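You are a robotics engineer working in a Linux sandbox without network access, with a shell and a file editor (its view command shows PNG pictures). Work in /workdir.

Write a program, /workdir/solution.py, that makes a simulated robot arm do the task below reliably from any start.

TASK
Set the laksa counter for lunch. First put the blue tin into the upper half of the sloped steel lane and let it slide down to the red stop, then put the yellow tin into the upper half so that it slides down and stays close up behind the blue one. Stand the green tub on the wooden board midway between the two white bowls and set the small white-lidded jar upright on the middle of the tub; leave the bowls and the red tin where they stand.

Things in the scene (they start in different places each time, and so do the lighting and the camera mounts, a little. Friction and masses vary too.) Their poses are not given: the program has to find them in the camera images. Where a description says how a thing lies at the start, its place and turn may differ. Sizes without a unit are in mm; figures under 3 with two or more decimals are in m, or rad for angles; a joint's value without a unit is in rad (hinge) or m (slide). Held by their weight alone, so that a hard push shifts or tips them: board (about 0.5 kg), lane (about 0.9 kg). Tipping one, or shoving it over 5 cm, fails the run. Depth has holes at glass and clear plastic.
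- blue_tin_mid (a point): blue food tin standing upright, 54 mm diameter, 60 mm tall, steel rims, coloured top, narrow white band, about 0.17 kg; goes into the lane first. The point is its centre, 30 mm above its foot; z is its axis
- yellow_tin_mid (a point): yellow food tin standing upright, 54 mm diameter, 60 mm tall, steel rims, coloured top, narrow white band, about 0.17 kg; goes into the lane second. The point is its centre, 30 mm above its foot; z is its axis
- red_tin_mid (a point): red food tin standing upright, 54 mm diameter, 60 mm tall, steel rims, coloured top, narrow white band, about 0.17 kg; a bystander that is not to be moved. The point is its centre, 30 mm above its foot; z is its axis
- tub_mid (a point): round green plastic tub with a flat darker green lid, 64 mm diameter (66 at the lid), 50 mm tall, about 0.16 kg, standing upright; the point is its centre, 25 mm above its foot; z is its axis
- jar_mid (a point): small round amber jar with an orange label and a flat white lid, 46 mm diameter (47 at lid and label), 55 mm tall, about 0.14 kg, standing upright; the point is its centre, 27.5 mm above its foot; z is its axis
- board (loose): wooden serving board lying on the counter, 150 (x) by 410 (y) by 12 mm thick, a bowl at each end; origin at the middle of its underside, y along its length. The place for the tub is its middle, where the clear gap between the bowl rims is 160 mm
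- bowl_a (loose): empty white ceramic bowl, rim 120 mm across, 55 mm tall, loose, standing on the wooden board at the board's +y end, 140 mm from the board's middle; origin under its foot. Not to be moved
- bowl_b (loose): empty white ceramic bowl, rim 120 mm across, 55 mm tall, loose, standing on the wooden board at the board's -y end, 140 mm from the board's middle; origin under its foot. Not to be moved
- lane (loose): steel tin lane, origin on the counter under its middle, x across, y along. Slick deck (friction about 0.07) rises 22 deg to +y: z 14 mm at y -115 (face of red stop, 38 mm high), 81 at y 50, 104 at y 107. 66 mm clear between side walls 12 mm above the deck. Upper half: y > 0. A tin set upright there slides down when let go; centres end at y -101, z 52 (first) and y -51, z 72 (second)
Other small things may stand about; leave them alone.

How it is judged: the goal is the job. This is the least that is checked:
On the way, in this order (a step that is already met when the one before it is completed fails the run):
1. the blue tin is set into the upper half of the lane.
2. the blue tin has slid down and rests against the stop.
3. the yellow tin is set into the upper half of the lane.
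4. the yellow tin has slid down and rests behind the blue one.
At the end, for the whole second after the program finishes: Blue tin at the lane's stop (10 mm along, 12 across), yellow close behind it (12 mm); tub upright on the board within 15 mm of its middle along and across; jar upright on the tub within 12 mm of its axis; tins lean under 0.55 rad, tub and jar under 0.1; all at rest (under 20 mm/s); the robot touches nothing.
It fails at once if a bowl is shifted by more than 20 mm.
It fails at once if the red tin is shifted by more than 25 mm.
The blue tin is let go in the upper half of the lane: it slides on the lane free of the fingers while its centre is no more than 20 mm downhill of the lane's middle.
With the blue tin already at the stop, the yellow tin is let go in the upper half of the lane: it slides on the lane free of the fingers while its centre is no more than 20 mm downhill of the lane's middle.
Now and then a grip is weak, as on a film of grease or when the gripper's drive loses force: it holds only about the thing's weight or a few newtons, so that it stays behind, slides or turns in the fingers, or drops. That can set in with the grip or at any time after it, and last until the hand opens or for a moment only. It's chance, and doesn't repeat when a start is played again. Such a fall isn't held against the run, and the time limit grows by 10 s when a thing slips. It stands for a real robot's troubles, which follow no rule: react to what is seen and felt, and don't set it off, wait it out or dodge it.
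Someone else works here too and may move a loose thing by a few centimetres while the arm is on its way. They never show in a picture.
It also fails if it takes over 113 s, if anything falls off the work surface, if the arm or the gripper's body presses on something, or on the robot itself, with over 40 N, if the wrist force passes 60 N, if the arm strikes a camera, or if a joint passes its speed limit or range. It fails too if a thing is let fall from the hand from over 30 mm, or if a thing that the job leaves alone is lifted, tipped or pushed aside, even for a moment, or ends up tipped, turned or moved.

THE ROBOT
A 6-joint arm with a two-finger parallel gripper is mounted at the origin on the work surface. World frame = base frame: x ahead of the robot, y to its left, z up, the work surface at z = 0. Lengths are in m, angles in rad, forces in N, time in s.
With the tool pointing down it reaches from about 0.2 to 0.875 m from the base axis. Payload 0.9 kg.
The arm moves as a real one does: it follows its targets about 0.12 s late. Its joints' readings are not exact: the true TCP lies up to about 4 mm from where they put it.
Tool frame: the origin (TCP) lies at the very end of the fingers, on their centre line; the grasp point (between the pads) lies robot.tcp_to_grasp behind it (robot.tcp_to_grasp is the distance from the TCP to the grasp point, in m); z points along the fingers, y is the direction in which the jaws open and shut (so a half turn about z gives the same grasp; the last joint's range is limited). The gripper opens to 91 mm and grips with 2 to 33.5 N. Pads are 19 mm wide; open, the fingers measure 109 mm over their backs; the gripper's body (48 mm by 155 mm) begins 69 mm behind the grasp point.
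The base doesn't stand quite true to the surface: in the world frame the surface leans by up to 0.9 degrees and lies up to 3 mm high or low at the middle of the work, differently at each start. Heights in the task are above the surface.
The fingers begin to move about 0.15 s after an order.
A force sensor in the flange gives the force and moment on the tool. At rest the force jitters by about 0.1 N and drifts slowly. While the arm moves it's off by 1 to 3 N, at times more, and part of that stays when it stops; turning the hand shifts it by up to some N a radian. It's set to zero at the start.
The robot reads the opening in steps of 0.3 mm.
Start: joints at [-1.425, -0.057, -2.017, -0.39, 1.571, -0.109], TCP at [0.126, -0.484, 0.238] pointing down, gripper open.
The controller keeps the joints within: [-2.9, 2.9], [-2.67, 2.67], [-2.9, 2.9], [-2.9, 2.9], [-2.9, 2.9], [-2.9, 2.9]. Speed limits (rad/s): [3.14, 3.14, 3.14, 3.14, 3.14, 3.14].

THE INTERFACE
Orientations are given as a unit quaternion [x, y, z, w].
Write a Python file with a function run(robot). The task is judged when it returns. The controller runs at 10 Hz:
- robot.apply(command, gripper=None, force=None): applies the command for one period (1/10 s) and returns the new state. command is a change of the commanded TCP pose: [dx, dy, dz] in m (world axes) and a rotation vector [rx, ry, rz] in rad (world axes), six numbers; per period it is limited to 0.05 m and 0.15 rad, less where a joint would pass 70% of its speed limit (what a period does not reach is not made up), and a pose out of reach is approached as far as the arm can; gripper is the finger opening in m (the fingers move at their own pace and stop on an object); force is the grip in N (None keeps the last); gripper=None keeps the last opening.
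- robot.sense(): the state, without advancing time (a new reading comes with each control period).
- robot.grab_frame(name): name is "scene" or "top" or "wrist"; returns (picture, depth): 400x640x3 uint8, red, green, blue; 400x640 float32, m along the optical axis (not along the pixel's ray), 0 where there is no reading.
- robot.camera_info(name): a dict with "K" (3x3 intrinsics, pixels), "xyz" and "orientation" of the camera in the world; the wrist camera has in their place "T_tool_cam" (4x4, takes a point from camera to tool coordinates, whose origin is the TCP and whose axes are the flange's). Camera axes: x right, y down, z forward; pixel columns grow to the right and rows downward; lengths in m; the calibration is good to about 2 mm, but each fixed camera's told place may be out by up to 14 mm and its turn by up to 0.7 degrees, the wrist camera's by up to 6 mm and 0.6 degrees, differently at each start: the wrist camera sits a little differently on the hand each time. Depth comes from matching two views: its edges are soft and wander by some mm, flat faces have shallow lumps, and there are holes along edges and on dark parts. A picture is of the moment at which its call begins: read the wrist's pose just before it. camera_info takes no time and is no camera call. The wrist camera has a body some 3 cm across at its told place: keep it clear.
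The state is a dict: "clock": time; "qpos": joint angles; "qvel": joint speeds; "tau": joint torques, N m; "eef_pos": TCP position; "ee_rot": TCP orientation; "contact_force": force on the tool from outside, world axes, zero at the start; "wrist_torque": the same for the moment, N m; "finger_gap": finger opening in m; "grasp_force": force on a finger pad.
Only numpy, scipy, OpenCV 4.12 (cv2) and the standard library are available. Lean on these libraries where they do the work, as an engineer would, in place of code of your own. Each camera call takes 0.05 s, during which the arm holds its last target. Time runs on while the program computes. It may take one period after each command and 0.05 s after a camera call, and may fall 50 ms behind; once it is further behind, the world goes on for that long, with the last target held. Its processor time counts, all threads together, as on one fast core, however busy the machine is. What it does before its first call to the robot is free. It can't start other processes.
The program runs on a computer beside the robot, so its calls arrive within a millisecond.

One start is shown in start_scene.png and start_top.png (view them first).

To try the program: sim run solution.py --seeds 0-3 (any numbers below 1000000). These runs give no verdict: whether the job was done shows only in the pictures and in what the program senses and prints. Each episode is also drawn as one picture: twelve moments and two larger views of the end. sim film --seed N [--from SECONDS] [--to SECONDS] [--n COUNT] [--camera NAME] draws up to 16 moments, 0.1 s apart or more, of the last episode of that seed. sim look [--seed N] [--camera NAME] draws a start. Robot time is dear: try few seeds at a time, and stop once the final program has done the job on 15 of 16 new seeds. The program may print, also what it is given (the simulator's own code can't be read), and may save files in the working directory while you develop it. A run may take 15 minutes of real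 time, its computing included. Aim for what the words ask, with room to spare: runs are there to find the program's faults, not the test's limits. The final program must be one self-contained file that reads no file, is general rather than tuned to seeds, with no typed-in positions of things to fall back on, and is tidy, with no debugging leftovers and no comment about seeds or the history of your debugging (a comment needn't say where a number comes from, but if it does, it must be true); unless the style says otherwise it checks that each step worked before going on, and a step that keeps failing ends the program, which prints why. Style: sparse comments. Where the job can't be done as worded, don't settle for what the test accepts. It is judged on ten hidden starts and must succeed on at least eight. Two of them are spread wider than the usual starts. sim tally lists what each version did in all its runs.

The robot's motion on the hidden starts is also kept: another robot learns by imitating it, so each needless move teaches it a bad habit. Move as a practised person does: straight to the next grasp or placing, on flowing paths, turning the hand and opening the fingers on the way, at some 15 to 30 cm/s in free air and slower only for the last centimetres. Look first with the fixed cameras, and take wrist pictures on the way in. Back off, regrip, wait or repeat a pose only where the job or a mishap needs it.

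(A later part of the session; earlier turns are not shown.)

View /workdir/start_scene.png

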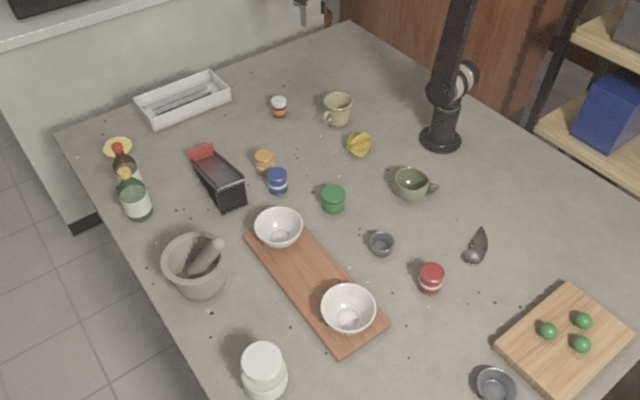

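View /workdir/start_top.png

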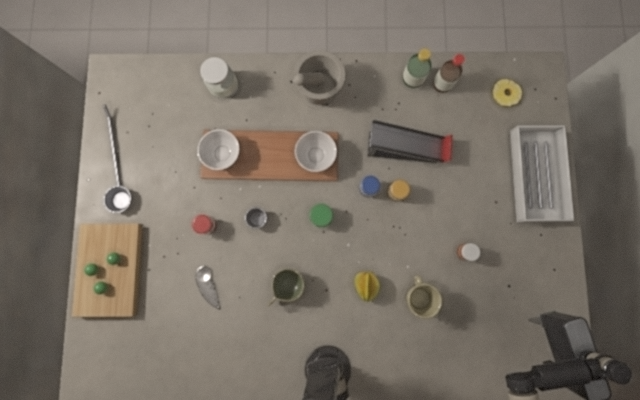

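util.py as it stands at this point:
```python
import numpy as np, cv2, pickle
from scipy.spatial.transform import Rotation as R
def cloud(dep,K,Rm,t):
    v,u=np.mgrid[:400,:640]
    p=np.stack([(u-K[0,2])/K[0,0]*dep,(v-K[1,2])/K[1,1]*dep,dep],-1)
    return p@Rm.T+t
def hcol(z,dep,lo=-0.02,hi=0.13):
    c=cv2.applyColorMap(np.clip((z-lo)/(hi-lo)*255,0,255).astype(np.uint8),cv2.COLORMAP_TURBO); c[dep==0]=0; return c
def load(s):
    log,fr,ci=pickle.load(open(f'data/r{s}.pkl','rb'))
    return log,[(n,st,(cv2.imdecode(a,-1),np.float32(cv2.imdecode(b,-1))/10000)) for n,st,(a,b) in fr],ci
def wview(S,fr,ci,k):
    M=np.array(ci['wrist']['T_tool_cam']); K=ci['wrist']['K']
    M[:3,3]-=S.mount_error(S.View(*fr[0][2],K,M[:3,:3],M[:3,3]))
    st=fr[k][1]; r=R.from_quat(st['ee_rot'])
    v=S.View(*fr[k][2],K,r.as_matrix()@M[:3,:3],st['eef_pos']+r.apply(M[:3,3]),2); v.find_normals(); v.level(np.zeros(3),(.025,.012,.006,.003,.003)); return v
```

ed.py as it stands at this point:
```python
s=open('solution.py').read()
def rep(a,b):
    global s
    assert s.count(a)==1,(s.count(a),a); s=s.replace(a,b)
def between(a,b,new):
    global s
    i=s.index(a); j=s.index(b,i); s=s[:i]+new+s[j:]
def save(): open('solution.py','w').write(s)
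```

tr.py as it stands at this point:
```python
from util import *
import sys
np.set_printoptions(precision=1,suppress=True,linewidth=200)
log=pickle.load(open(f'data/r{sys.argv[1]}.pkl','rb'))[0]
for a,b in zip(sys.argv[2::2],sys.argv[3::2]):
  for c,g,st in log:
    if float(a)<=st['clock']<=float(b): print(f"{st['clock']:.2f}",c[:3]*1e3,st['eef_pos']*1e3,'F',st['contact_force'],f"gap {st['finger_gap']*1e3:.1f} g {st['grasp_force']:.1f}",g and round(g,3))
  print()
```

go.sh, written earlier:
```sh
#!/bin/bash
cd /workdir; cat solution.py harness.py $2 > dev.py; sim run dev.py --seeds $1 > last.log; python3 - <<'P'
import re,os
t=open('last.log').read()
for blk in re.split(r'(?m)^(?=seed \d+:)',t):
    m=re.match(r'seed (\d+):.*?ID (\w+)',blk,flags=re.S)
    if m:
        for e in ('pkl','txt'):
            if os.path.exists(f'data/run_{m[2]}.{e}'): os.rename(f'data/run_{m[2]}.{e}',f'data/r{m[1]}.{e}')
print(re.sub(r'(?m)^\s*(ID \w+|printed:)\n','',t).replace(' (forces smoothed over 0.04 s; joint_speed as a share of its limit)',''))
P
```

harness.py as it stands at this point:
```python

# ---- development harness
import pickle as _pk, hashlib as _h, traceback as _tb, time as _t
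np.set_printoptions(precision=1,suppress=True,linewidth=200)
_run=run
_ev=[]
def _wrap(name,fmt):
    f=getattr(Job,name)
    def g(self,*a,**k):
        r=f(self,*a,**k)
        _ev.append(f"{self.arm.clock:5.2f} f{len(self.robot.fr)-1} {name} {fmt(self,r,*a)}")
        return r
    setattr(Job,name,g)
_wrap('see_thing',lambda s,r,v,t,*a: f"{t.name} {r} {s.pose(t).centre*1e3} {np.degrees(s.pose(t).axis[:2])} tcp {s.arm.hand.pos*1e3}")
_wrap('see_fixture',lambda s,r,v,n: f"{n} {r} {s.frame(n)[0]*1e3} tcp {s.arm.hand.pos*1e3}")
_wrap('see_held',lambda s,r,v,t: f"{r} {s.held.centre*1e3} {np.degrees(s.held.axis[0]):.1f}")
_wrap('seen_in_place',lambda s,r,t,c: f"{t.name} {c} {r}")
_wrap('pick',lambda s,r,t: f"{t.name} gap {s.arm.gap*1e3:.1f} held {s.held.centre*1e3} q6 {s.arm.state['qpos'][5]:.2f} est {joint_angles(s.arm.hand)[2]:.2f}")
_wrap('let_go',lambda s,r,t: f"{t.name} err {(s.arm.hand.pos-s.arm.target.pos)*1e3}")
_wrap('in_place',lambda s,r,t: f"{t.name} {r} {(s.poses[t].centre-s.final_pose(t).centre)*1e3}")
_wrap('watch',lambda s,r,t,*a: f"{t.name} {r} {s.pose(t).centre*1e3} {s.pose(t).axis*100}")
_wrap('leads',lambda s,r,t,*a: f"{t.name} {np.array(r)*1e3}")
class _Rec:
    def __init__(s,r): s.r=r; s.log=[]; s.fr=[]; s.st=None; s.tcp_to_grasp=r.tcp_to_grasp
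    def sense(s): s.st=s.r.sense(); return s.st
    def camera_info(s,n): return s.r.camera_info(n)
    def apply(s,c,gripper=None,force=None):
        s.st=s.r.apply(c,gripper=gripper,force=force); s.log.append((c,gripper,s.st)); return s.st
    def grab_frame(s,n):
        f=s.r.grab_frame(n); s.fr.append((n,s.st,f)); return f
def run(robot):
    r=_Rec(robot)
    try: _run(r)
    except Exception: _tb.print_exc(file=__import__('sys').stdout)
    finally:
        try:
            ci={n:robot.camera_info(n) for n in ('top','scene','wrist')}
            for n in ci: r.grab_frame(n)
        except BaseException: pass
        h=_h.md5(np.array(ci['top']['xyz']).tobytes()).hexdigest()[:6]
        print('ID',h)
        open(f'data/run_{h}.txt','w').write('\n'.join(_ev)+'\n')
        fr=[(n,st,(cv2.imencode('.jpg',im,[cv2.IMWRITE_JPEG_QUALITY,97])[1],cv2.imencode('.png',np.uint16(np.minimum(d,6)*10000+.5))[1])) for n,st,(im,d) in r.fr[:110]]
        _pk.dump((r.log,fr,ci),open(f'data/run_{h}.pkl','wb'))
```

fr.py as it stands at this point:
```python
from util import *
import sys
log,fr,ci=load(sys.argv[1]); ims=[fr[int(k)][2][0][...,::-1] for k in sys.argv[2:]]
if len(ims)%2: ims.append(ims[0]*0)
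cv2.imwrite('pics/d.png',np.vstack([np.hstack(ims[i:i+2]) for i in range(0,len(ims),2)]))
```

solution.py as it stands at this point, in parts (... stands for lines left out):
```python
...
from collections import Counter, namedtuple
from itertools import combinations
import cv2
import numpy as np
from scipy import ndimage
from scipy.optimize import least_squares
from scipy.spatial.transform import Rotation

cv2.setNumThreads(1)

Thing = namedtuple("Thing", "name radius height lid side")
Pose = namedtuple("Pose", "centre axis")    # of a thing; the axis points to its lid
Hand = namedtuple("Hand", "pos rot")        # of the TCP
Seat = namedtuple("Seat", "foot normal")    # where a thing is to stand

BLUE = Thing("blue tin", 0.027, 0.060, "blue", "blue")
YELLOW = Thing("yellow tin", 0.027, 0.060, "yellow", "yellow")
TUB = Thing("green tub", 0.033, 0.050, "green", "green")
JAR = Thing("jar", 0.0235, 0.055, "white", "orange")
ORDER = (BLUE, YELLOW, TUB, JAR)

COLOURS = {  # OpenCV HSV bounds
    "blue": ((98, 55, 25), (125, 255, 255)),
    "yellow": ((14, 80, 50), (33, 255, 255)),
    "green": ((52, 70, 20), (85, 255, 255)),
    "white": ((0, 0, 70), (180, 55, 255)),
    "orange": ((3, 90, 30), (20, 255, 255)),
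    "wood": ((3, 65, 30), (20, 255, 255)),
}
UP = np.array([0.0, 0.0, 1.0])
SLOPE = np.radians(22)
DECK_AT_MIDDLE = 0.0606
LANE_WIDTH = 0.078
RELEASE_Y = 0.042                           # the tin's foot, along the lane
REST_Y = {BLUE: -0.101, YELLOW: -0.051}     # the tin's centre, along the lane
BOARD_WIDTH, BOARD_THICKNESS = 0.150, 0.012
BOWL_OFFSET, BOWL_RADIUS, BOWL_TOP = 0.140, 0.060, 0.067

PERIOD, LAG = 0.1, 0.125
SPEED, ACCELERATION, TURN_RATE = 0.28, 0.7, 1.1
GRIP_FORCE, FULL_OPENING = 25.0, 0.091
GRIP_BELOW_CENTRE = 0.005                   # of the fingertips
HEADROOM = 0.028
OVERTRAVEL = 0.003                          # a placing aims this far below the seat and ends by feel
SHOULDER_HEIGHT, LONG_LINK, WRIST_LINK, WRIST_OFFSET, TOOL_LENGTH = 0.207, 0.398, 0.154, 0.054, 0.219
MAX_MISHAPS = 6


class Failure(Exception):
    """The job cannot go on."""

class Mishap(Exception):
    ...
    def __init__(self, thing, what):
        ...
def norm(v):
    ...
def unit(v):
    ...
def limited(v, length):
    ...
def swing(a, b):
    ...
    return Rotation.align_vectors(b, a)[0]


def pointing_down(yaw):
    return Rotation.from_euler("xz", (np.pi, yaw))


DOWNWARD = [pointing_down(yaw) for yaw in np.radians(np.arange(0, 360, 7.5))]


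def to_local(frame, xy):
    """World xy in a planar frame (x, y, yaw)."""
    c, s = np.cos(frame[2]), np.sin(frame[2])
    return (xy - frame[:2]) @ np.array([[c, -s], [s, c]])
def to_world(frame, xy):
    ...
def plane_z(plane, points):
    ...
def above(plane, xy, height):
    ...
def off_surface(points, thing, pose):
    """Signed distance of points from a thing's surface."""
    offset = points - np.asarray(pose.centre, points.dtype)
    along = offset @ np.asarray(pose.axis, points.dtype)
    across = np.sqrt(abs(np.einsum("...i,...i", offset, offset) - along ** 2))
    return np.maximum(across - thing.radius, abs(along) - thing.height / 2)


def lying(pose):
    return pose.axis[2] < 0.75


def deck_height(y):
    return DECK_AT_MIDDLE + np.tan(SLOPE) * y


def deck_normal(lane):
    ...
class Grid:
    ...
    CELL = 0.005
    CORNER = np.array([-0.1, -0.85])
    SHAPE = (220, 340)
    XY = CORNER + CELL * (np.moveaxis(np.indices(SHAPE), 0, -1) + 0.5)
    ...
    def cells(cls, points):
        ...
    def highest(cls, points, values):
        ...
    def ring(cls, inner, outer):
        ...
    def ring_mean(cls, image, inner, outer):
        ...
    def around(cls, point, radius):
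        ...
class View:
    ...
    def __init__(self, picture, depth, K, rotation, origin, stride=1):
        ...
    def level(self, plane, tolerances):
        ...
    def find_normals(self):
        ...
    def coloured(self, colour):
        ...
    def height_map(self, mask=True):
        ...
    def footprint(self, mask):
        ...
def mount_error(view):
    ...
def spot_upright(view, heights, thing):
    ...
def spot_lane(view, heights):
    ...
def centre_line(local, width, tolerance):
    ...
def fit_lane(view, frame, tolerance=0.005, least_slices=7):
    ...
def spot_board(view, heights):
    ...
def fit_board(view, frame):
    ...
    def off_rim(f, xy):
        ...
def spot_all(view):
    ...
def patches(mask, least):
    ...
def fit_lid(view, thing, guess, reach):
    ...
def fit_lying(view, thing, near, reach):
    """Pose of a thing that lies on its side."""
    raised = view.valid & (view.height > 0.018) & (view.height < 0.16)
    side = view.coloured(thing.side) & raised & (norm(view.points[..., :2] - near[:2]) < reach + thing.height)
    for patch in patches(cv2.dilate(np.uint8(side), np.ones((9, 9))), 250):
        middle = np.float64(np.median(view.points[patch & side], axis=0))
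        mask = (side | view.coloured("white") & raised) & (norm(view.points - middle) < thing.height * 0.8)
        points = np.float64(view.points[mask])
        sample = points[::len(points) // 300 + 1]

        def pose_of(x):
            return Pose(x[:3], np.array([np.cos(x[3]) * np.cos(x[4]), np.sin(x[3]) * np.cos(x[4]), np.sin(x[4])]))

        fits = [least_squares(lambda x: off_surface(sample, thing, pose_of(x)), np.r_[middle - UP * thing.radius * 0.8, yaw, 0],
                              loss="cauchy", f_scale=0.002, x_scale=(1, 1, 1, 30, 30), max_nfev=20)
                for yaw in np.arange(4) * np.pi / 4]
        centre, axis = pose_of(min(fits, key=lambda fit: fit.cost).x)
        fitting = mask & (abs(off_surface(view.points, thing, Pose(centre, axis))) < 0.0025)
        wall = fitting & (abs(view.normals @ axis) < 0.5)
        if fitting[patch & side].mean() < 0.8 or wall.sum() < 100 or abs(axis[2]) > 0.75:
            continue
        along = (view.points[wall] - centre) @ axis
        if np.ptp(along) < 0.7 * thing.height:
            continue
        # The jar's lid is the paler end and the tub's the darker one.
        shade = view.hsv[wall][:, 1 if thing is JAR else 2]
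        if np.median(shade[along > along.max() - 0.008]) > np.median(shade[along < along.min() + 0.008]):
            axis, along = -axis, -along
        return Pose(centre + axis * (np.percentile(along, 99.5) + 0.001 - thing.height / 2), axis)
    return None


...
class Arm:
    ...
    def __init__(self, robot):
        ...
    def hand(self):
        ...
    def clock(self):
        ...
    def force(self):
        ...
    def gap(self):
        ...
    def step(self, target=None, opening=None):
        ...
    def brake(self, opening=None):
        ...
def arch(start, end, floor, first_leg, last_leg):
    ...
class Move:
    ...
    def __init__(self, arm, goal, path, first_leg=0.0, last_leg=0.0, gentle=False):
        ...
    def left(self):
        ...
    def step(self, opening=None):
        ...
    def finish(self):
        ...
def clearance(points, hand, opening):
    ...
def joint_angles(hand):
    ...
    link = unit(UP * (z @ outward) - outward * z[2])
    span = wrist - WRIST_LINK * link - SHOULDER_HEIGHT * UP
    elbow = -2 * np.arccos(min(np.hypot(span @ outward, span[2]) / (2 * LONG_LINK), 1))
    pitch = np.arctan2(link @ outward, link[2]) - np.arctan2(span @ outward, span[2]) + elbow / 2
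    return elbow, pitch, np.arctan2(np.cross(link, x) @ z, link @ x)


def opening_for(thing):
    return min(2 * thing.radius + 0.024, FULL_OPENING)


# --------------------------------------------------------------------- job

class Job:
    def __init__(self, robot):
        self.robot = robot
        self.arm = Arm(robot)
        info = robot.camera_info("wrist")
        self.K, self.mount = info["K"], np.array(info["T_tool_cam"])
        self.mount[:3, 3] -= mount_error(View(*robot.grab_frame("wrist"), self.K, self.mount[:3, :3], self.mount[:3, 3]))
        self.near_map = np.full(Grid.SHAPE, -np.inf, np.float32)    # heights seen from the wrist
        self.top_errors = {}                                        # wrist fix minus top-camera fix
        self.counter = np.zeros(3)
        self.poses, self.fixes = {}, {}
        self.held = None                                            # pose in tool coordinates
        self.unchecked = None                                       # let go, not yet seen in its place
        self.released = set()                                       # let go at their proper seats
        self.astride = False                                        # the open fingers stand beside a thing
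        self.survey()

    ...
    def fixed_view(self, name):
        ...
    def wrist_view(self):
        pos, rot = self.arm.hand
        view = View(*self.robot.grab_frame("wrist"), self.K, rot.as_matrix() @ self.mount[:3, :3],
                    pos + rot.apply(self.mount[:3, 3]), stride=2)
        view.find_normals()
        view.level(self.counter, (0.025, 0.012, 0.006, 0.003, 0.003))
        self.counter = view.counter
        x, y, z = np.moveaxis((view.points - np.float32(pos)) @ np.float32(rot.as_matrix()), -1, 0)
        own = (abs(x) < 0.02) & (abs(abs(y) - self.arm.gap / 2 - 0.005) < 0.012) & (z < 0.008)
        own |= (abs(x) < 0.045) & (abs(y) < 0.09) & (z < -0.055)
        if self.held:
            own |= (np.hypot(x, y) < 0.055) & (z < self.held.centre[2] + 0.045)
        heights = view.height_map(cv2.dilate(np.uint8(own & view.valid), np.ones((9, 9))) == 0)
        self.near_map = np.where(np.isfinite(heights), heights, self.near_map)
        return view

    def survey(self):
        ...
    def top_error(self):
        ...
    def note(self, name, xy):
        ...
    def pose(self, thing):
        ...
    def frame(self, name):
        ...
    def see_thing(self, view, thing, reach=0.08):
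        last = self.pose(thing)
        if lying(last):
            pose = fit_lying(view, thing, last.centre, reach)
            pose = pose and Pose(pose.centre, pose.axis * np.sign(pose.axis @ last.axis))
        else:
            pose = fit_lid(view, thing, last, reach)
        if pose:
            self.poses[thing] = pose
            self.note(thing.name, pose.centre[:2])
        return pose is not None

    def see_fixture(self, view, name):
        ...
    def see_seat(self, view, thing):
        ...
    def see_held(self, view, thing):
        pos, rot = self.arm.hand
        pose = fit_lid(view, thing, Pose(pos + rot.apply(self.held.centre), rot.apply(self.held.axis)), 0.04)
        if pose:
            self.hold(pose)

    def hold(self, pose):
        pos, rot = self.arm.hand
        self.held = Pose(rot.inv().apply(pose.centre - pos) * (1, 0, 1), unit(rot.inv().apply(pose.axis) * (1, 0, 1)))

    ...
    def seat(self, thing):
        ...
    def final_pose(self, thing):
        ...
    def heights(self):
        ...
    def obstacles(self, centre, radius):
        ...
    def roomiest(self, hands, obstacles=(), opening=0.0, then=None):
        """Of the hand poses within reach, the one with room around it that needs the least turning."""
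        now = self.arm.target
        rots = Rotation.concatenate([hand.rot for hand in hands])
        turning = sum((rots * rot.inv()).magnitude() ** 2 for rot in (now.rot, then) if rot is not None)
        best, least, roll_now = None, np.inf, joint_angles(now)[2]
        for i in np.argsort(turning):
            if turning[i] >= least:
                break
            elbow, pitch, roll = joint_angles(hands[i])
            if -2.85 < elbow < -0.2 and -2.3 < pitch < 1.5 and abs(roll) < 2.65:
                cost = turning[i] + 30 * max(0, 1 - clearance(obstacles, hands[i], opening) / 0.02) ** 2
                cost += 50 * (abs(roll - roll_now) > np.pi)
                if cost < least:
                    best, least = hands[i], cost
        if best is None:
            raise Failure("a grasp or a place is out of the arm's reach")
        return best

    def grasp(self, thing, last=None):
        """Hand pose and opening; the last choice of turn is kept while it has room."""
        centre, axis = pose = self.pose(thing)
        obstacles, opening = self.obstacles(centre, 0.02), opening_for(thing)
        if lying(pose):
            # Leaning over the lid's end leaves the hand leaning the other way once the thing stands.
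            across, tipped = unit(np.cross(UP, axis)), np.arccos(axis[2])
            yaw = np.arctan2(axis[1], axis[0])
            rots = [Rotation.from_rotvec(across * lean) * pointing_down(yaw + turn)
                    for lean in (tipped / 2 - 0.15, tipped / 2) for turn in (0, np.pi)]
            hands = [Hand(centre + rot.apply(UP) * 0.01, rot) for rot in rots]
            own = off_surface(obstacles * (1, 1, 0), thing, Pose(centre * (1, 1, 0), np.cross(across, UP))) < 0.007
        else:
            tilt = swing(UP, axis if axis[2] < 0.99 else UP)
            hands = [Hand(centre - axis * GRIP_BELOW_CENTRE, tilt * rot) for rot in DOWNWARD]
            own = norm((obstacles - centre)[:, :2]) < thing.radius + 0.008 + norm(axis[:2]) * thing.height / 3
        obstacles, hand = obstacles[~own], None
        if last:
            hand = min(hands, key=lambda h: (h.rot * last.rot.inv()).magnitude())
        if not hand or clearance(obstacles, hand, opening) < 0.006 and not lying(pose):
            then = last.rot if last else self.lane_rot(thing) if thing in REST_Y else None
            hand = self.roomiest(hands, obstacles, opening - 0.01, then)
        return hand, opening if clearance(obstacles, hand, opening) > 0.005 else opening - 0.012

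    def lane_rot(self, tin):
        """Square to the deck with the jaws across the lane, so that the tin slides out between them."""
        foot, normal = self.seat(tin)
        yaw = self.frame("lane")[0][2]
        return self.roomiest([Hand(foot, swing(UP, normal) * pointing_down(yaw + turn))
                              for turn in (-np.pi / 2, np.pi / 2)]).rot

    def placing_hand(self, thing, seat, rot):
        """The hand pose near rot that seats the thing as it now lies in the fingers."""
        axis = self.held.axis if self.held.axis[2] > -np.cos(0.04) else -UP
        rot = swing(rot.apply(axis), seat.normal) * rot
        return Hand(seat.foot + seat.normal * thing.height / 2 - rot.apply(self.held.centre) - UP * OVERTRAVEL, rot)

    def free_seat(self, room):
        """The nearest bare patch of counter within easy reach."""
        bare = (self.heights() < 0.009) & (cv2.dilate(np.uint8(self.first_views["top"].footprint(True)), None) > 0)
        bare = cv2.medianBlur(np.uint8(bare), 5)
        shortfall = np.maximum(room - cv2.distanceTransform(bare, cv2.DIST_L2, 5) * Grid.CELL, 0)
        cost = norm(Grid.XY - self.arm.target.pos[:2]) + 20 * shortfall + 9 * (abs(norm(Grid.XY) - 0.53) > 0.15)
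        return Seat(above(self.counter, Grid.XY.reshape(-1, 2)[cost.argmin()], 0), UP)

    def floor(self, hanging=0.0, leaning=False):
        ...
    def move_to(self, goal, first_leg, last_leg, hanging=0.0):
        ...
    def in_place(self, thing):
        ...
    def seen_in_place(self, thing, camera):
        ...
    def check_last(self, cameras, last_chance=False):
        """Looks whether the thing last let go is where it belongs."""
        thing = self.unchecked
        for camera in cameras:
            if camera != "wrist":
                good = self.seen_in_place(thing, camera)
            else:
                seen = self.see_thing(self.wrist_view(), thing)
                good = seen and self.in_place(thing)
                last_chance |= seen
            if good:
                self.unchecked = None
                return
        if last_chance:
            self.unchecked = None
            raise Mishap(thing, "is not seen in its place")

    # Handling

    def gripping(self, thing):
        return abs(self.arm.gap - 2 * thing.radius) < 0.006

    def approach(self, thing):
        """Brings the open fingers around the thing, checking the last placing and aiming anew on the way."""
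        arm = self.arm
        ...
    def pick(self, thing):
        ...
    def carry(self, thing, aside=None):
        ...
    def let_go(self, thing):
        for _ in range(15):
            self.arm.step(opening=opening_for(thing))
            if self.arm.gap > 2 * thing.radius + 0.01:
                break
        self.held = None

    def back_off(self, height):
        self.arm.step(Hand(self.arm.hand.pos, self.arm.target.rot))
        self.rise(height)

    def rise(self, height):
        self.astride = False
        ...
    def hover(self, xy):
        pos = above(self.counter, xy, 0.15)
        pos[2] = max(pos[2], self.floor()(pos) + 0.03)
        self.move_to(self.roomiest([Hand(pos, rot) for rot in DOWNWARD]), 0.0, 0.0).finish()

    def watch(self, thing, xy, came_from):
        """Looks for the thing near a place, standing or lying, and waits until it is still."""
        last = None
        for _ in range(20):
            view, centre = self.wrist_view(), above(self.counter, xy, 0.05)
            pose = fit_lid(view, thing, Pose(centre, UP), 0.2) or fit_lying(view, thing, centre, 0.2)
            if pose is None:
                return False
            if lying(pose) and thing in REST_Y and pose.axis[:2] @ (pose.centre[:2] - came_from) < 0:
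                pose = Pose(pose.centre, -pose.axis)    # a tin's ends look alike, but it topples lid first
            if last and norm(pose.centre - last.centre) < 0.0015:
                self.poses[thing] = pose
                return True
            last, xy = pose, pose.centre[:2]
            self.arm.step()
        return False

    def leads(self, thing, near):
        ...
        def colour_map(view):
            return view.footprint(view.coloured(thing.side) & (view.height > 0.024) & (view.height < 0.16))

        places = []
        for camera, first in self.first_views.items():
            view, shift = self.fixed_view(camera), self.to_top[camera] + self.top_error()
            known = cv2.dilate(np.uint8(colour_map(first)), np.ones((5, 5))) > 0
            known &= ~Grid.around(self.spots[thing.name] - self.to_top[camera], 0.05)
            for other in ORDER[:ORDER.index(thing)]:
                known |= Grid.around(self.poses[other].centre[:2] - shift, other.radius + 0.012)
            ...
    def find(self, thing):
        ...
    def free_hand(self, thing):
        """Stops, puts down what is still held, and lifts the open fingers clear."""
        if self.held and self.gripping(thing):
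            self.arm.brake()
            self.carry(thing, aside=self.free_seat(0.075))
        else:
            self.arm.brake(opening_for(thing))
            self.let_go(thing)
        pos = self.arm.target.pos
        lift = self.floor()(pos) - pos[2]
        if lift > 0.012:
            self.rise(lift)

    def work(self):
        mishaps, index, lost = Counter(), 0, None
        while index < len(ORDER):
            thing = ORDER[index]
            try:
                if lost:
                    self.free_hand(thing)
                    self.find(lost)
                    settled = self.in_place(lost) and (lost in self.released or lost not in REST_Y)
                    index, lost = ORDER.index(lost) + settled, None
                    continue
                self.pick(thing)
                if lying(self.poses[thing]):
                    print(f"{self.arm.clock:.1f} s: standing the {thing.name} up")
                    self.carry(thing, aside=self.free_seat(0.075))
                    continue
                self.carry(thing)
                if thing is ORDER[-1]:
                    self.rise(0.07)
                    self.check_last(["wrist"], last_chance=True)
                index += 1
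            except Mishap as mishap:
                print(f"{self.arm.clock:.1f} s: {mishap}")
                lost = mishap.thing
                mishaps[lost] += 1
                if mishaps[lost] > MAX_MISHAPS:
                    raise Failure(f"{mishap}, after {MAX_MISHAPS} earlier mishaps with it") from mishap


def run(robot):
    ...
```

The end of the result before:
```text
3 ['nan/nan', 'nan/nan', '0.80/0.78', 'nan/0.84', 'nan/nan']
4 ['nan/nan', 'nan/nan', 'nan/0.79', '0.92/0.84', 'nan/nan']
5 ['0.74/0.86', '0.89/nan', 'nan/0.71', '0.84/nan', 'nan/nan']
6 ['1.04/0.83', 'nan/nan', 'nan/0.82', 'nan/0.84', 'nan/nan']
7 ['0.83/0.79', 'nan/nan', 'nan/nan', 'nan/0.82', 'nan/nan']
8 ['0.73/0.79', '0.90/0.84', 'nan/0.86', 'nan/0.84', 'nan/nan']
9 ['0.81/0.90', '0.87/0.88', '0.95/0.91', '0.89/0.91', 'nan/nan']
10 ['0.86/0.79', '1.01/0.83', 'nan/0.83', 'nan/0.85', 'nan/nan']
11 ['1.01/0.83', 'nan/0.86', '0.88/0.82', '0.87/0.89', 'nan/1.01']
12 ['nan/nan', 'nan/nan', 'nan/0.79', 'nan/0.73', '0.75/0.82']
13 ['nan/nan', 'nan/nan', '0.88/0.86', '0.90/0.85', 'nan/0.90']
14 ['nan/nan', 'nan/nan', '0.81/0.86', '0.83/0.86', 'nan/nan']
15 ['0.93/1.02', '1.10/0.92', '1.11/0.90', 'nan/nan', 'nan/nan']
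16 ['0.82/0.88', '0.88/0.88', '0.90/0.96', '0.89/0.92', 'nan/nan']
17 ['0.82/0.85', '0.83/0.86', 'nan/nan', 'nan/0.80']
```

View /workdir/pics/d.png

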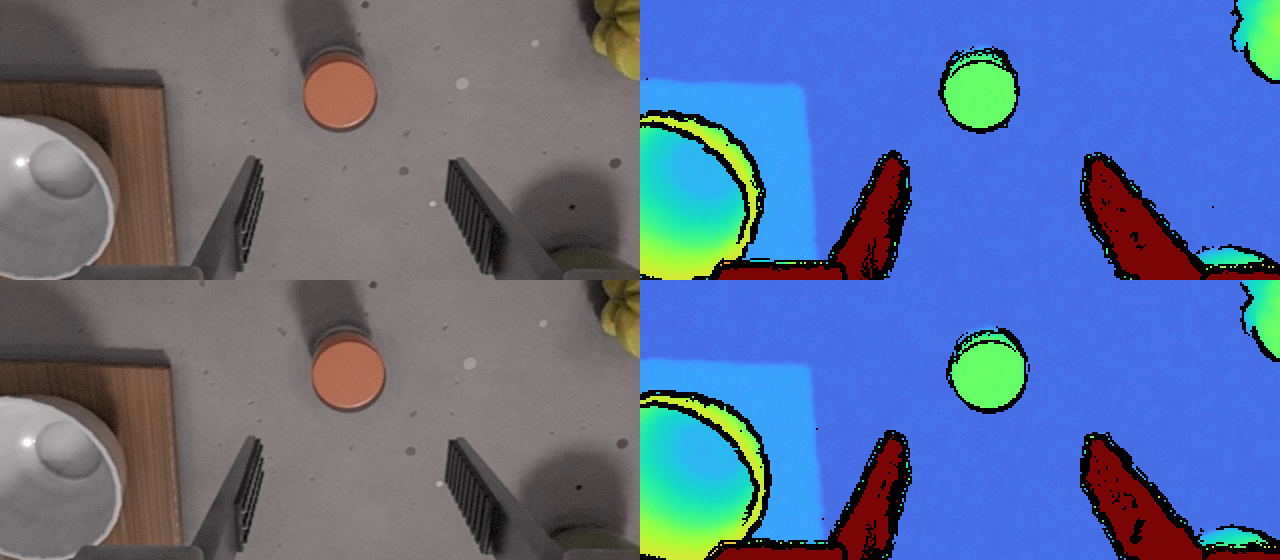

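```bash
cd /workdir; python3 - <<'E'
from util import *
import solution as S
log,fr,ci=load(17); v=wview(S,fr,ci,42); m=v.coloured('orange')&(v.height>.03)&(v.normals[...,2]>.95); print(np.median(v.height[m]))
E
python3 - <<'E'
from ed import *
rep('''        return Pose(centre + axis * (np.percentile(along, 99.5) + 0.001 - thing.height / 2), axis)
    return None
''','''        end = 1 if thing is JAR else np.sign(axis @ (view.origin - centre))    # the end that shows best
        return Pose(centre + end * axis * (np.percentile(end * along, 99.5) + 0.001 - thing.height / 2), axis)
    return None


def fit_inverted_jar(view, near, reach):
    """Pose of the jar standing on its lid, from the orange disc that shows through its glass bottom."""
    pose = fit_lid(view, JAR._replace(lid="orange"), Pose(near, UP), reach)
    return pose and Pose(pose.centre + pose.axis * JAR_GLASS_FOOT, -pose.axis)
''')
rep("ORDER = (BLUE, YELLOW, TUB, JAR)\n","ORDER = (BLUE, YELLOW, TUB, JAR)\nJAR_GLASS_FOOT = 0.010\n")
rep('''def lying(pose):
    return pose.axis[2] < 0.75
''','''def toppled(pose):
    return pose.axis[2] < 0.75


def inverted(pose):
    return pose.axis[2] < -0.75
''')
rep('''        if lying(last):
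            pose = fit_lying(view, thing, last.centre, reach)
            pose = pose and Pose(pose.centre, pose.axis * np.sign(pose.axis @ last.axis))
''','''        if inverted(last):
            pose = fit_inverted_jar(view, last.centre, reach)
        elif toppled(last):
            pose = fit_lying(view, thing, last.centre, reach)
            if pose:    # it can roll, but does not slide along its axis
                axis = pose.axis * np.sign(pose.axis @ last.axis)
                pose = Pose(pose.centre + axis * np.clip((last.centre - pose.centre) @ axis, -0.015, 0.015), axis)
''')
rep('''def opening_for(thing):
    return min(2 * thing.radius + 0.024, FULL_OPENING)''','''def opening_for(width):
    return min(width + 0.024, FULL_OPENING)''')
rep('''Seat = named''','''Grasp = namedtuple("Grasp", "hand width opening")
Seat = named''')
between('    def grasp(self','    def lane_rot','''    def grasp(self, thing, last=None):
        """Chooses how to take the thing; the last choice is kept while it has room."""
        centre, axis = pose = self.pose(thing)
        level = np.r_[unit(axis[:2]), 0] if abs(axis[2]) < 0.75 else UP
        obstacles = self.obstacles(centre, 0.02)
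        beside = off_surface(obstacles * (1, 1, 0), thing, Pose(centre * (1, 1, 0), level))
        obstacles = obstacles[beside > 0.007 + abs(axis[2]) * norm(axis[:2]) * thing.height / 3]

        grasps = []
        for width, hands in ways_to_grasp(thing, pose):
            if last and width != last.width:
                continue
            opening = opening_for(width)
            hand = last and min(hands, key=lambda h: (h.rot * last.hand.rot.inv()).magnitude())
            if not hand or clearance(obstacles, hand, opening) < 0.006 and not toppled(pose):
                then = last.hand.rot if last else self.lane_rot(thing) if thing in REST_Y else None
                hand = self.roomiest(hands, obstacles, opening - 0.01, then)
            if hand:
                room = clearance(obstacles, hand, opening - 0.012)
                grasps.append((min(room, 0.003), Grasp(hand, width, opening if room > 0.01 else opening - 0.012)))
        if not grasps:
            raise Failure(f"the {thing.name} is out of reach")
        return max(grasps, key=lambda pair: pair[0])[1]

''')
rep('''def opening_for(width)''','''def ways_to_grasp(thing, pose):
    """Lists (width between the pads, hand poses), the better kind of grip first."""
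    centre, axis = pose
    if not toppled(pose):
        tilt = swing(UP, axis if axis[2] < 0.99 else UP)
        return [(2 * thing.radius, [Hand(centre - axis * GRIP_BELOW_CENTRE, tilt * rot) for rot in DOWNWARD])]

    def around(rots):
        return [Hand(centre + rot.apply(UP) * 0.01, rot) for rot in rots]

    # A hand that leans one way to take a thing and the other way to put it down turns it by a quarter.
    if inverted(pose):
        leans = Rotation.from_euler("y", (-np.pi / 4, np.pi / 4))
        return [(2 * thing.radius, around(rot * lean for rot in DOWNWARD[::2] for lean in leans))]
    yaw, lean = np.arctan2(axis[1], axis[0]), swing(UP, axis) ** 0.5
    return [(2 * thing.radius, around(lean * pointing_down(yaw + turn) for turn in (0, np.pi))),
            (thing.height, around(swing(axis * (1, 1, 0), axis) * pointing_down(yaw + turn) for turn in ACROSS))]


def opening_for(width)''')
rep("DOWNWARD = [","ACROSS = (-np.pi / 2, np.pi / 2)\nDOWNWARD = [")
rep('''        if best is None:
            raise Failure("a grasp or a place is out of the arm's reach")
''','')
between('        return self.roomiest([Hand(foot','    def free_seat','''        hand = self.roomiest([Hand(foot, swing(UP, normal) * pointing_down(yaw + turn)) for turn in ACROSS])
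        if not hand:
            raise Failure("the lane is out of reach")
        return hand.rot

    def placing_hand(self, thing, seat, rot):
        """The hand pose near rot that stands the thing on a seat, or lays it down if the grip allows no more."""
        axis = rot.apply(self.held.axis if self.held.axis[2] > -np.cos(0.04) else -UP)
        if self.held.axis[2] < -0.3:
            rot, height = swing(axis, seat.normal) * rot, thing.height / 2
        else:
            rot, height = swing(axis, axis * (1, 1, 0)) * rot, thing.radius
        return Hand(seat.foot + seat.normal * height - rot.apply(self.held.centre) - UP * OVERTRAVEL, rot)

''')
rep('''        self.held = Pose(rot.inv().apply(pose.centre - pos) * (1, 0, 1), unit(rot.inv().apply(pose.axis) * (1, 0, 1)))
''','''        centre, axis = rot.inv().apply([pose.centre - pos, pose.axis])
        squared_by_pads = (0, 1, 0) if abs(axis[1]) > 0.7 else (1, 0, 1)
        self.held = Pose(centre * (1, 0, 1), unit(axis * squared_by_pads))

    def held_pose(self):
        pos, rot = self.arm.hand
        return Pose(pos + rot.apply(self.held.centre), rot.apply(self.held.axis))
''')
rep('''        pos, rot = self.arm.hand
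        pose = fit_lid(view, thing, Pose(pos + rot.apply(self.held.centre), rot.apply(self.held.axis)), 0.04)
''','''        pose = fit_lid(view, thing, self.held_pose(), 0.04)
''')
rep("        self.unchecked = None   ","        self.width = 0.0                                            # of the grasp last aimed at\n        self.unchecked = None   ")
between('    def gripping','    def back_off','''    def gripping(self):
        return abs(self.arm.gap - self.width) < 0.006

    def approach(self, thing):
        """Brings the open fingers around the thing, checking the last placing and aiming anew on the way."""
        arm = self.arm
        self.far_map[Grid.around(self.spots[thing.name], thing.radius + 0.012)] = 0
        depth = thing.height / 2 + GRIP_BELOW_CENTRE + 0.012 * toppled(self.pose(thing))
        first_leg, self.astride = 0.03 * self.astride, False
        grasp = self.grasp(thing)
        self.width = grasp.width
        move = self.move_to(grasp.hand, first_leg, depth + 0.012)
        check_at, check_camera = (0.17, "scene") if self.unchecked in REST_Y else (0.055, "wrist")
        looks, seen, resting = [IN_SIGHT, depth + 0.035, depth - 0.005], False, arm.force
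        while not move.done:
            move.step(grasp.opening if move.gone >= 1.5 * first_leg else None)
            if move.left > depth:
                resting = arm.force
            elif norm(arm.force - resting) > 10:
                self.back_off(0.04)
                raise Mishap(thing, "could not be reached: the hand met something")
            if looks and move.left < (looks[0] if seen else IN_SIGHT):
                looks = [left for left in looks if left <= move.left]
                aim = self.pose(thing).centre
                if self.see_thing(self.wrist_view(), thing):
                    change = self.pose(thing).centre - aim
                    seen = move.left > depth or norm(change) < 0.01
                    if move.left > depth:
                        grasp = self.grasp(thing, grasp)
                        move.goal = grasp.hand
                    elif seen:
                        move.goal = Hand(move.goal.pos + change, move.goal.rot)
                    else:
                        looks = []
                if not seen and not looks:
                    self.back_off(0.02)
                    raise Mishap(thing, "is not where it was")
            elif self.unchecked and move.gone > check_at:
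                check_at = np.inf
                self.check_last([check_camera])
        if self.unchecked:
            self.check_last(["scene", "top"], last_chance=True)
        return move.goal

    def pick(self, thing):
        arm = self.arm
        hand = self.approach(thing)
        for i in range(12):
            before = arm.gap
            arm.step(hand, opening=0.0)
            firm = arm.state["grasp_force"] > 0.8 * GRIP_FORCE and self.gripping()
            if firm or i > 3 and before - arm.gap < 0.0005:
                break
        if not self.gripping():
            raise Mishap(thing, "was not gripped")
        self.hold(self.poses[thing])
        self.released.discard(thing)
        self.near_map[Grid.around(self.poses[thing].centre, thing.radius + 0.016)] = -np.inf

    def first_goal(self, thing, seat, into_lane):
        if into_lane:
            return self.placing_hand(thing, seat, self.lane_rot(thing))
        obstacles = self.obstacles(seat.foot + UP * thing.height / 2, 0.06)
        hands = [self.placing_hand(thing, seat, rot) for rot in DOWNWARD]
        hand = self.roomiest(hands, obstacles, opening_for(self.width))
        if not hand:
            raise Failure(f"the place for the {thing.name} is out of reach")
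        return hand

    def carry(self, thing, aside=False):
        """Takes the held thing to its place, or to a bare patch aside, and lowers it until it is felt to stand."""
        arm = self.arm
        into_lane = thing in REST_Y and not aside
        seat = self.free_seat() if aside else self.seat(thing)
        goal = self.first_goal(thing, seat, into_lane)
        move = self.move_to(goal, 0.02, 0.04, hanging=self.held.centre[2] + thing.height / 2)
        looks, seen, forces = [move.left - 0.06, IN_SIGHT, 0.06], aside, [arm.force[2]]
        while not move.done:
            move.step()
            if not self.gripping():
                if move.left < 0.04 and not aside:
                    self.released.add(thing)
                raise Mishap(thing, "slipped out of the fingers")
            self.poses[thing] = self.held_pose()
            over_seat = arm.hand.pos[2] - move.goal.pos[2] - OVERTRAVEL
            if move.left > 0.04 or over_seat > 0.007:
                forces.append(arm.force[2])
            push = arm.force[2] - np.median(forces[-5:])
            if move.left < 0.04 and push > (5 if over_seat > 0.004 else 1.8):
                break
            if move.left < max(looks, default=0 if seen else np.inf):
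                looks = [left for left in looks if left <= move.left]
                view = self.wrist_view()
                self.see_held(view, thing)
                if not aside and move.left < 0.2 and self.see_seat(view, thing):
                    seen, seat = True, self.seat(thing)
                    if thing is JAR and not self.in_place(TUB):
                        raise Mishap(TUB, "has left its place")
                if not seen and move.left < 0.03:
                    raise Mishap(TUB if thing is JAR else thing, "has no place in sight")
                move.goal = self.placing_hand(thing, seat, self.lane_rot(thing) if into_lane else goal.rot)
        if push > 5:
            arm.step(Hand(np.r_[arm.target.pos[:2], arm.hand.pos[2] - 0.002], arm.target.rot))
            self.see_held(self.wrist_view(), thing)
            if arm.hand.pos[2] - self.placing_hand(thing, seat, goal.rot).pos[2] - OVERTRAVEL > 0.008:
                if aside:
                    self.near_map[Grid.around(seat.foot, thing.radius)] = thing.height
                raise Mishap(thing, "met something above its place")

    def put_down(self, thing, aside=False):
        self.carry(thing, aside)
        self.poses[thing] = self.held_pose() if aside else self.final_pose(thing)
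        self.let_go()
        self.astride = True
        if not aside:
            self.released.add(thing)
            self.unchecked = thing
        top = self.poses[thing].centre + UP * (thing.height / 2 + 0.005)
        self.near_map[Grid.around(top, thing.radius)] = top[2] - plane_z(self.counter, top)

    def let_go(self):
        for _ in range(15):
            self.arm.step(opening=opening_for(self.width))
            if self.arm.gap > self.width + 0.01:
                break
        self.held = None

''')
rep("def free_seat(self, room):","def free_seat(self):"); rep("np.maximum(room - cv2","np.maximum(0.075 - cv2")
rep("HEADROOM = 0.028\n","HEADROOM = 0.028\nIN_SIGHT = 0.135                            # path left when the goal comes into the wrist camera's view\n")
rep("self.held and self.gripping(thing)","self.held and self.gripping()")
rep('''            self.carry(thing, aside=self.free_seat(0.075))
        else:
            self.arm.brake(opening_for(thing))
            self.let_go(thing)''','''            self.put_down(thing, aside=True)
        else:
            self.arm.brake(opening_for(self.width))
            self.let_go()''')
rep('''                if lying(self.poses[thing]):
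                    print(f"{self.arm.clock:.1f} s: standing the {thing.name} up")
                    self.carry(thing, aside=self.free_seat(0.075))
                    continue
                self.carry(thing)
''','''                if toppled(self.poses[thing]):
                    self.count(Mishap(thing, "has toppled and is being turned back"))
                    self.put_down(thing, aside=True)
                    continue
                self.put_down(thing)
''')
between('''                print(f"{self.arm.clock:.1f} s: {mishap}")''','def run(','''                self.count(mishap)
                lost = mishap.thing


''')
rep('''    def work(self):
        mishaps, index, lost = Counter(), 0, None
''','''    def count(self, mishap):
        print(f"{self.arm.clock:.1f} s: {mishap}")
        self.mishaps[mishap.thing] += 1
        if self.mishaps[mishap.thing] > MAX_MISHAPS:
            raise Failure(f"{mishap}, after {MAX_MISHAPS} earlier mishaps with it")

    def work(self):
        index, lost = 0, None
''')
rep("        self.survey()\n","        self.mishaps = Counter()\n        self.survey()\n")
rep('''            if pose is None:
                return False
            if lying(pose) and''','''            pose = pose or thing is JAR and fit_inverted_jar(view, centre, 0.2)
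            if not pose:
                return False
            if toppled(pose) and''')
rep("other.radius + 0.012)","0.05 if other in REST_Y else 0.02)")
rep('''        self.move_to(self.roomiest([Hand(pos, rot) for rot in DOWNWARD]), 0.0, 0.0).finish()
''','''        hand = self.roomiest([Hand(pos, rot) for rot in DOWNWARD])
        if hand:
            self.move_to(hand, 0.0, 0.0).finish()
''')
save()
h=open('harness.py').read().replace('''lambda s,r,t: f"{t.name} err''','''lambda s,r: f"err'''); open('harness.py','w').write(h)
E
grep -n "lying(\|opening_for(thing\|gripping(thing" solution.py; ./go.sh 16-19 x_drop.py | grep -v drawn;  sim tally | tail -2
```

```text
0.045026977
387:def fit_lying(view, thing, near, reach):
684:            pose = fit_lying(view, thing, last.centre, reach)
1024:            pose = fit_lid(view, thing, Pose(centre, UP), 0.2) or fit_lying(view, thing, centre, 0.2)
seed 16: ran (28.45 s, 0.45 s of it while the program computed)
  peaks: {'wrist_N': 15.35, 'joint_speed': 0.33}; upsets: ['blue_tin was moved 20 mm at 1.5 s']
    inject blue tin 5.0 0.68
    5.5 s: the blue tin slipped out of the fingers
    9.1 s: the blue tin has toppled and is being turned back
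    13.1 s: the blue tin has toppled and is being turned back
    16.6 s: the blue tin has toppled and is being turned back
    19.9 s: the blue tin has toppled and is being turned back
    23.2 s: the blue tin has toppled and is being turned back
    26.7 s: the blue tin has toppled and is being turned back
    Stopped: the blue tin has toppled and is being turned back, after 6 earlier mishaps with it.
seed 17: ran (78.44 s, 0.74 s of it while the program computed)
  peaks: {'wrist_N': 13.15, 'joint_speed': 0.53}
    inject blue tin 5.1 0.61
    5.6 s: the blue tin slipped out of the fingers
    13.5 s: the blue tin could not be reached: the hand met something
    17.7 s: the blue tin has toppled and is being turned back
    24.4 s: the blue tin has toppled and is being turned back
    inject jar 52.1 0.56
    52.6 s: the jar slipped out of the fingers
    55.3 s: the jar is not where it was
    58.2 s: the jar has toppled and is being turned back
    66.7 s: the jar has toppled and is being turned back
    The counter is set.
seed 18: ran (56.23 s, 0.68 s of it while the program computed)
  peaks: {'wrist_N': 11.29, 'joint_speed': 0.62}; upsets: ['blue_tin was moved 35 mm at 1.4 s']
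    inject blue tin 5.1 0.74
    5.5 s: the blue tin slipped out of the fingers
    9.1 s: the blue tin has toppled and is being turned back
    13.0 s: the blue tin has toppled and is being turned back
    18.1 s: the blue tin has toppled and is being turned back
    inject yellow tin 31.6 0.21
    32.1 s: the yellow tin slipped out of the fingers
    36.4 s: the yellow tin has toppled and is being turned back
    40.4 s: the yellow tin has toppled and is being turned back
    43.9 s: the yellow tin has toppled and is being turned back
    47.3 s: the yellow tin has toppled and is being turned back
    50.8 s: the yellow tin has toppled and is being turned back
    54.2 s: the yellow tin has toppled and is being turned back
    Stopped: the yellow tin has toppled and is being turned back, after 6 earlier mishaps with it.
seed 19: ran (45.08 s, 0.53 s of it while the program computed)
  peaks: {'wrist_N': 7.18, 'joint_speed': 0.32}
    3.8 s: the blue tin slipped out of the fingers
    inject jar 23.1 0.41
    23.6 s: the jar slipped out of the fingers
    26.4 s: the jar has toppled and is being turned back
    29.9 s: the jar has toppled and is being turned back
    33.2 s: the jar has toppled and is being turned back
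    36.6 s: the jar has toppled and is being turned back
    39.9 s: the jar has toppled and is being turned back
    43.2 s: the jar has toppled and is being turned back
    Stopped: the jar has toppled and is being turned back, after 6 earlier mishaps with it.
4 run

version 10, dev.py: 4 runs, on seeds 16-19; peak wrist force 15 N, highest fall 99 mm, largest shift of a thing to be left alone 0 mm
The program as it stands hasn't run.
```

```bash
cd /workdir; cat > replay.py <<'E'
from util import *
class Replay:
    def __init__(s,seed): s.log,s.fr,s.ci=load(seed); s.i=s.k=0
    def sense(s): return s.fr[0][1]
    def camera_info(s,n): return s.ci[n]
    def apply(s,*a,**k): s.i+=1; return s.log[s.i-1][2]
    def grab_frame(s,n):
        t=s.log[s.i-1][2]['clock'] if s.i else 0
        return min((f for f in s.fr if f[0]==n),key=lambda f:abs(f[1]['clock']-t))[2]
E
python3 - <<'E'
from replay import *
import solution as S
np.set_printoptions(precision=3,suppress=True,linewidth=220)
g=S.Job.grasp; ims=[]
def grasp(self,t,last=None):
    r=g(self,t,last); p=self.pose(t)
    if not last and S.toppled(p):
        print(self.arm.clock,p,r.width,[np.array(S.joint_angles(h)) for h in S.ways_to_grasp(t,p)[0][1]])
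        i,j=((p.centre[:2]-S.Grid.CORNER)/.005).astype(int); h=self.heights()[i-25:i+25,j-25:j+25]; ims.append(cv2.resize(hcol(h,h*0+1),None,fx=6,fy=6,interpolation=0))
    return r
S.Job.grasp=grasp
for s in (19,16):
    try: S.run(Replay(s))
    except Exception as e: print(repr(e))
    if s==19: ims=ims[:2]
cv2.imwrite('pics/d.png',np.hstack(ims[:5]))
E
awk '$1>23 && $1<34' data/r19.txt | cut -c1-140; python3 tr.py 19 3.1 4.6
```

View /workdir/pics/d.png

```text
3.8 s: the blue tin slipped out of the fingers
20.0 s: the green tub is not seen in its place
Stopped: the green tub cannot be found.
5.5 s: the blue tin slipped out of the fingers
7.6417 Pose(centre=array([0.608, 0.102, 0.056]), axis=array([0.994, 0.106, 0.001])) 0.06 [array([-1.18 ,  0.355, -0.016]), array([-1.18 ,  0.355,  3.126])]
9.1 s: the blue tin has toppled and is being turned back
11.3917 Pose(centre=array([0.478, 0.167, 0.035]), axis=array([0.992, 0.129, 0.001])) 0.06 [array([-1.629,  0.124,  0.054]), array([-1.629,  0.124, -3.087])]
13.1 s: the blue tin has toppled and is being turned back
14.8417 Pose(centre=array([0.479, 0.168, 0.033]), axis=array([1.   , 0.003, 0.005])) 0.06 [array([-1.643,  0.105,  0.126]), array([-1.643,  0.105, -3.015])]
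16.6 s: the blue tin has toppled and is being turned back
18.1917 Pose(centre=array([0.481, 0.169, 0.037]), axis=array([1.   , 0.   , 0.012])) 0.06 [array([-1.635,  0.113,  0.129]), array([-1.635,  0.113, -3.013])]
19.9 s: the blue tin has toppled and is being turned back
21.4917 Pose(centre=array([0.483, 0.168, 0.032]), axis=array([ 1.   , -0.001,  0.002])) 0.06 [array([-1.629,  0.111,  0.126]), array([-1.629,  0.111, -3.015])]
23.2 s: the blue tin has toppled and is being turned back
24.9417 Pose(centre=array([0.484, 0.168, 0.033]), axis=array([1.   , 0.   , 0.006])) 0.06 [array([-1.626,  0.112,  0.126]), array([-1.626,  0.112, -3.015])]
26.7 s: the blue tin has toppled and is being turned back
Stopped: the blue tin has toppled and is being turned back, after 6 earlier mishaps with it.
24.18 f32 let_go err [0.7 2.  0.2]
24.48 f35 watch jar True [ 520.8 -116.2   25.9] [-83.   55.7  -0.8]
24.48 f35 in_place jar False [-120.9  103.2  -68.2]
25.03 f36 see_thing jar True [ 520.7 -116.4   26.2] [-47.6  31.9] tcp [ 572.2 -160.7  130.9]
25.28 f37 see_thing jar True [ 520.6 -116.6   26.5] [-47.4  32.2] tcp [ 536.6 -128.8  104.2]
25.53 f38 see_thing jar True [ 520.7 -116.5   26.7] [-48.   31.3] tcp [ 522.9 -116.9   65.1]
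26.38 f38 pick jar gap 55.1 held [ 0.6 -0.  -8.6] q6 1.84 est 1.84
26.48 f39 see_held None [ 0.6 -0.  -8.6] 0.0
26.83 f40 see_held None [ 0.6 -0.  -8.6] 0.0
27.08 f41 see_held None [ 0.6 -0.  -8.6] 0.0
28.13 f41 let_go err [-0.  -0.1  0.6]
28.23 f42 see_thing jar True [ 503.4 -112.8   26.7] [-45.6  34.7] tcp [ 502.7 -112.2   16.6]
28.48 f43 see_thing jar True [ 503.3 -112.9   26.6] [-45.1  35.4] tcp [ 501.5 -112.    34.7]
28.93 f44 see_thing jar True [ 503.3 -112.9   26.6] [-45.1  35.3] tcp [ 505.5 -113.5   61. ]
29.88 f44 pick jar gap 54.8 held [ 0.2 -0.  -9.2] q6 1.91 est 1.91
29.98 f45 see_held None [ 0.2 -0.  -9.2] 0.0
30.23 f46 see_held None [ 0.2 -0.  -9.2] 0.0
30.58 f47 see_held None [ 0.2 -0.  -9.2] 0.0
31.43 f47 let_go err [ 0.3 -0.1  0.5]
31.53 f48 see_thing jar True [ 498.  -112.    26.8] [-45.6  34.6] tcp [ 497.5 -112.3   15.4]
31.78 f49 see_thing jar True [ 498.  -112.1   26.7] [-45.5  34.8] tcp [ 496.3 -112.    33.8]
32.23 f50 see_thing jar True [ 497.8 -112.3   26.5] [-45.5  34.8] tcp [ 500.3 -112.9   60.5]
33.18 f50 pick jar gap 54.8 held [-0.1 -0.  -9.4] q6 1.90 est 1.90
33.28 f51 see_held None [-0.1 -0.  -9.4] -0.0
33.43 f52 see_held None [-0.1 -0.  -9.4] -0.0
33.88 f53 see_held None [-0.1 -0.  -9.4] -0.0
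3.13 [0.1 0.2 0. ] [ 497.1 -222.9   30.4] F [ 0.7  0.8 -0.3] gap 77.9 g 0.0 0.0
3.23 [ 0.1  0.2 -0.1] [ 497.1 -222.9   30. ] F [ 0.5  1.  -0.3] gap 74.9 g 0.0 0.0
3.33 [ 0.1  0.2 -0.2] [ 497.2 -222.9   29.8] F [ 0.7  1.3 -0.9] gap 61.7 g 0.0 0.0
3.43 [ 0.1  0.2 -0.2] [ 497.2 -222.8   29.7] F [-0.3  1.1  0.2] gap 53.5 g 25.0 0.0
3.53 [0. 0. 7.] [ 496.9 -222.6   29.7] F [ 0.5  0.3 -1.9] gap 53.5 g 25.0 None
3.63 [ 0.1  0.2 14. ] [ 495.6 -221.7   34.2] F [ 1.3  1.6 -1.5] gap 53.8 g 6.4 None
3.73 [ 0.6  1.2 20.9] [ 495.4 -221.6   47. ] F [-0.8  0.9 -1.2] gap 53.8 g 6.0 None
3.83 [ 2.8  9.8 23.1] [ 496.1 -221.2   66.3] F [ 1.  1. -2.] gap 42.2 g 0.0 None
3.93 [ 1.7  5.9 14. ] [ 498.5 -215.8   87.7] F [ 0.1  0.3 -0.9] gap 12.5 g 0.0 0.078
4.03 [0.6 2.  4.8] [ 501.7 -207.8  103.1] F [ 0.4  1.6 -0.9] gap 7.6 g 0.0 0.078
4.13 [0. 0. 0.] [ 502.3 -204.7  110.1] F [-0.2  0.1 -0.8] gap 20.5 g 0.0 0.078
4.23 [0. 0. 0.] [ 502.3 -203.7  111.8] F [ 0.7  0.4 -0.5] gap 35.3 g 0.0 0.078
4.33 [0. 0. 0.] [ 502.4 -203.4  112.1] F [ 0.1  0.7 -0.5] gap 50.2 g 0.0 0.078
4.43 [0. 0. 0.] [ 502.6 -203.4  112.4] F [ 0.3  1.2 -0.3] gap 65.0 g 0.0 0.078
4.58 [0. 0. 0.] [ 502.8 -203.3  112.8] F [ 0.1  1.1 -0.5] gap 77.2 g 0.0 None
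```

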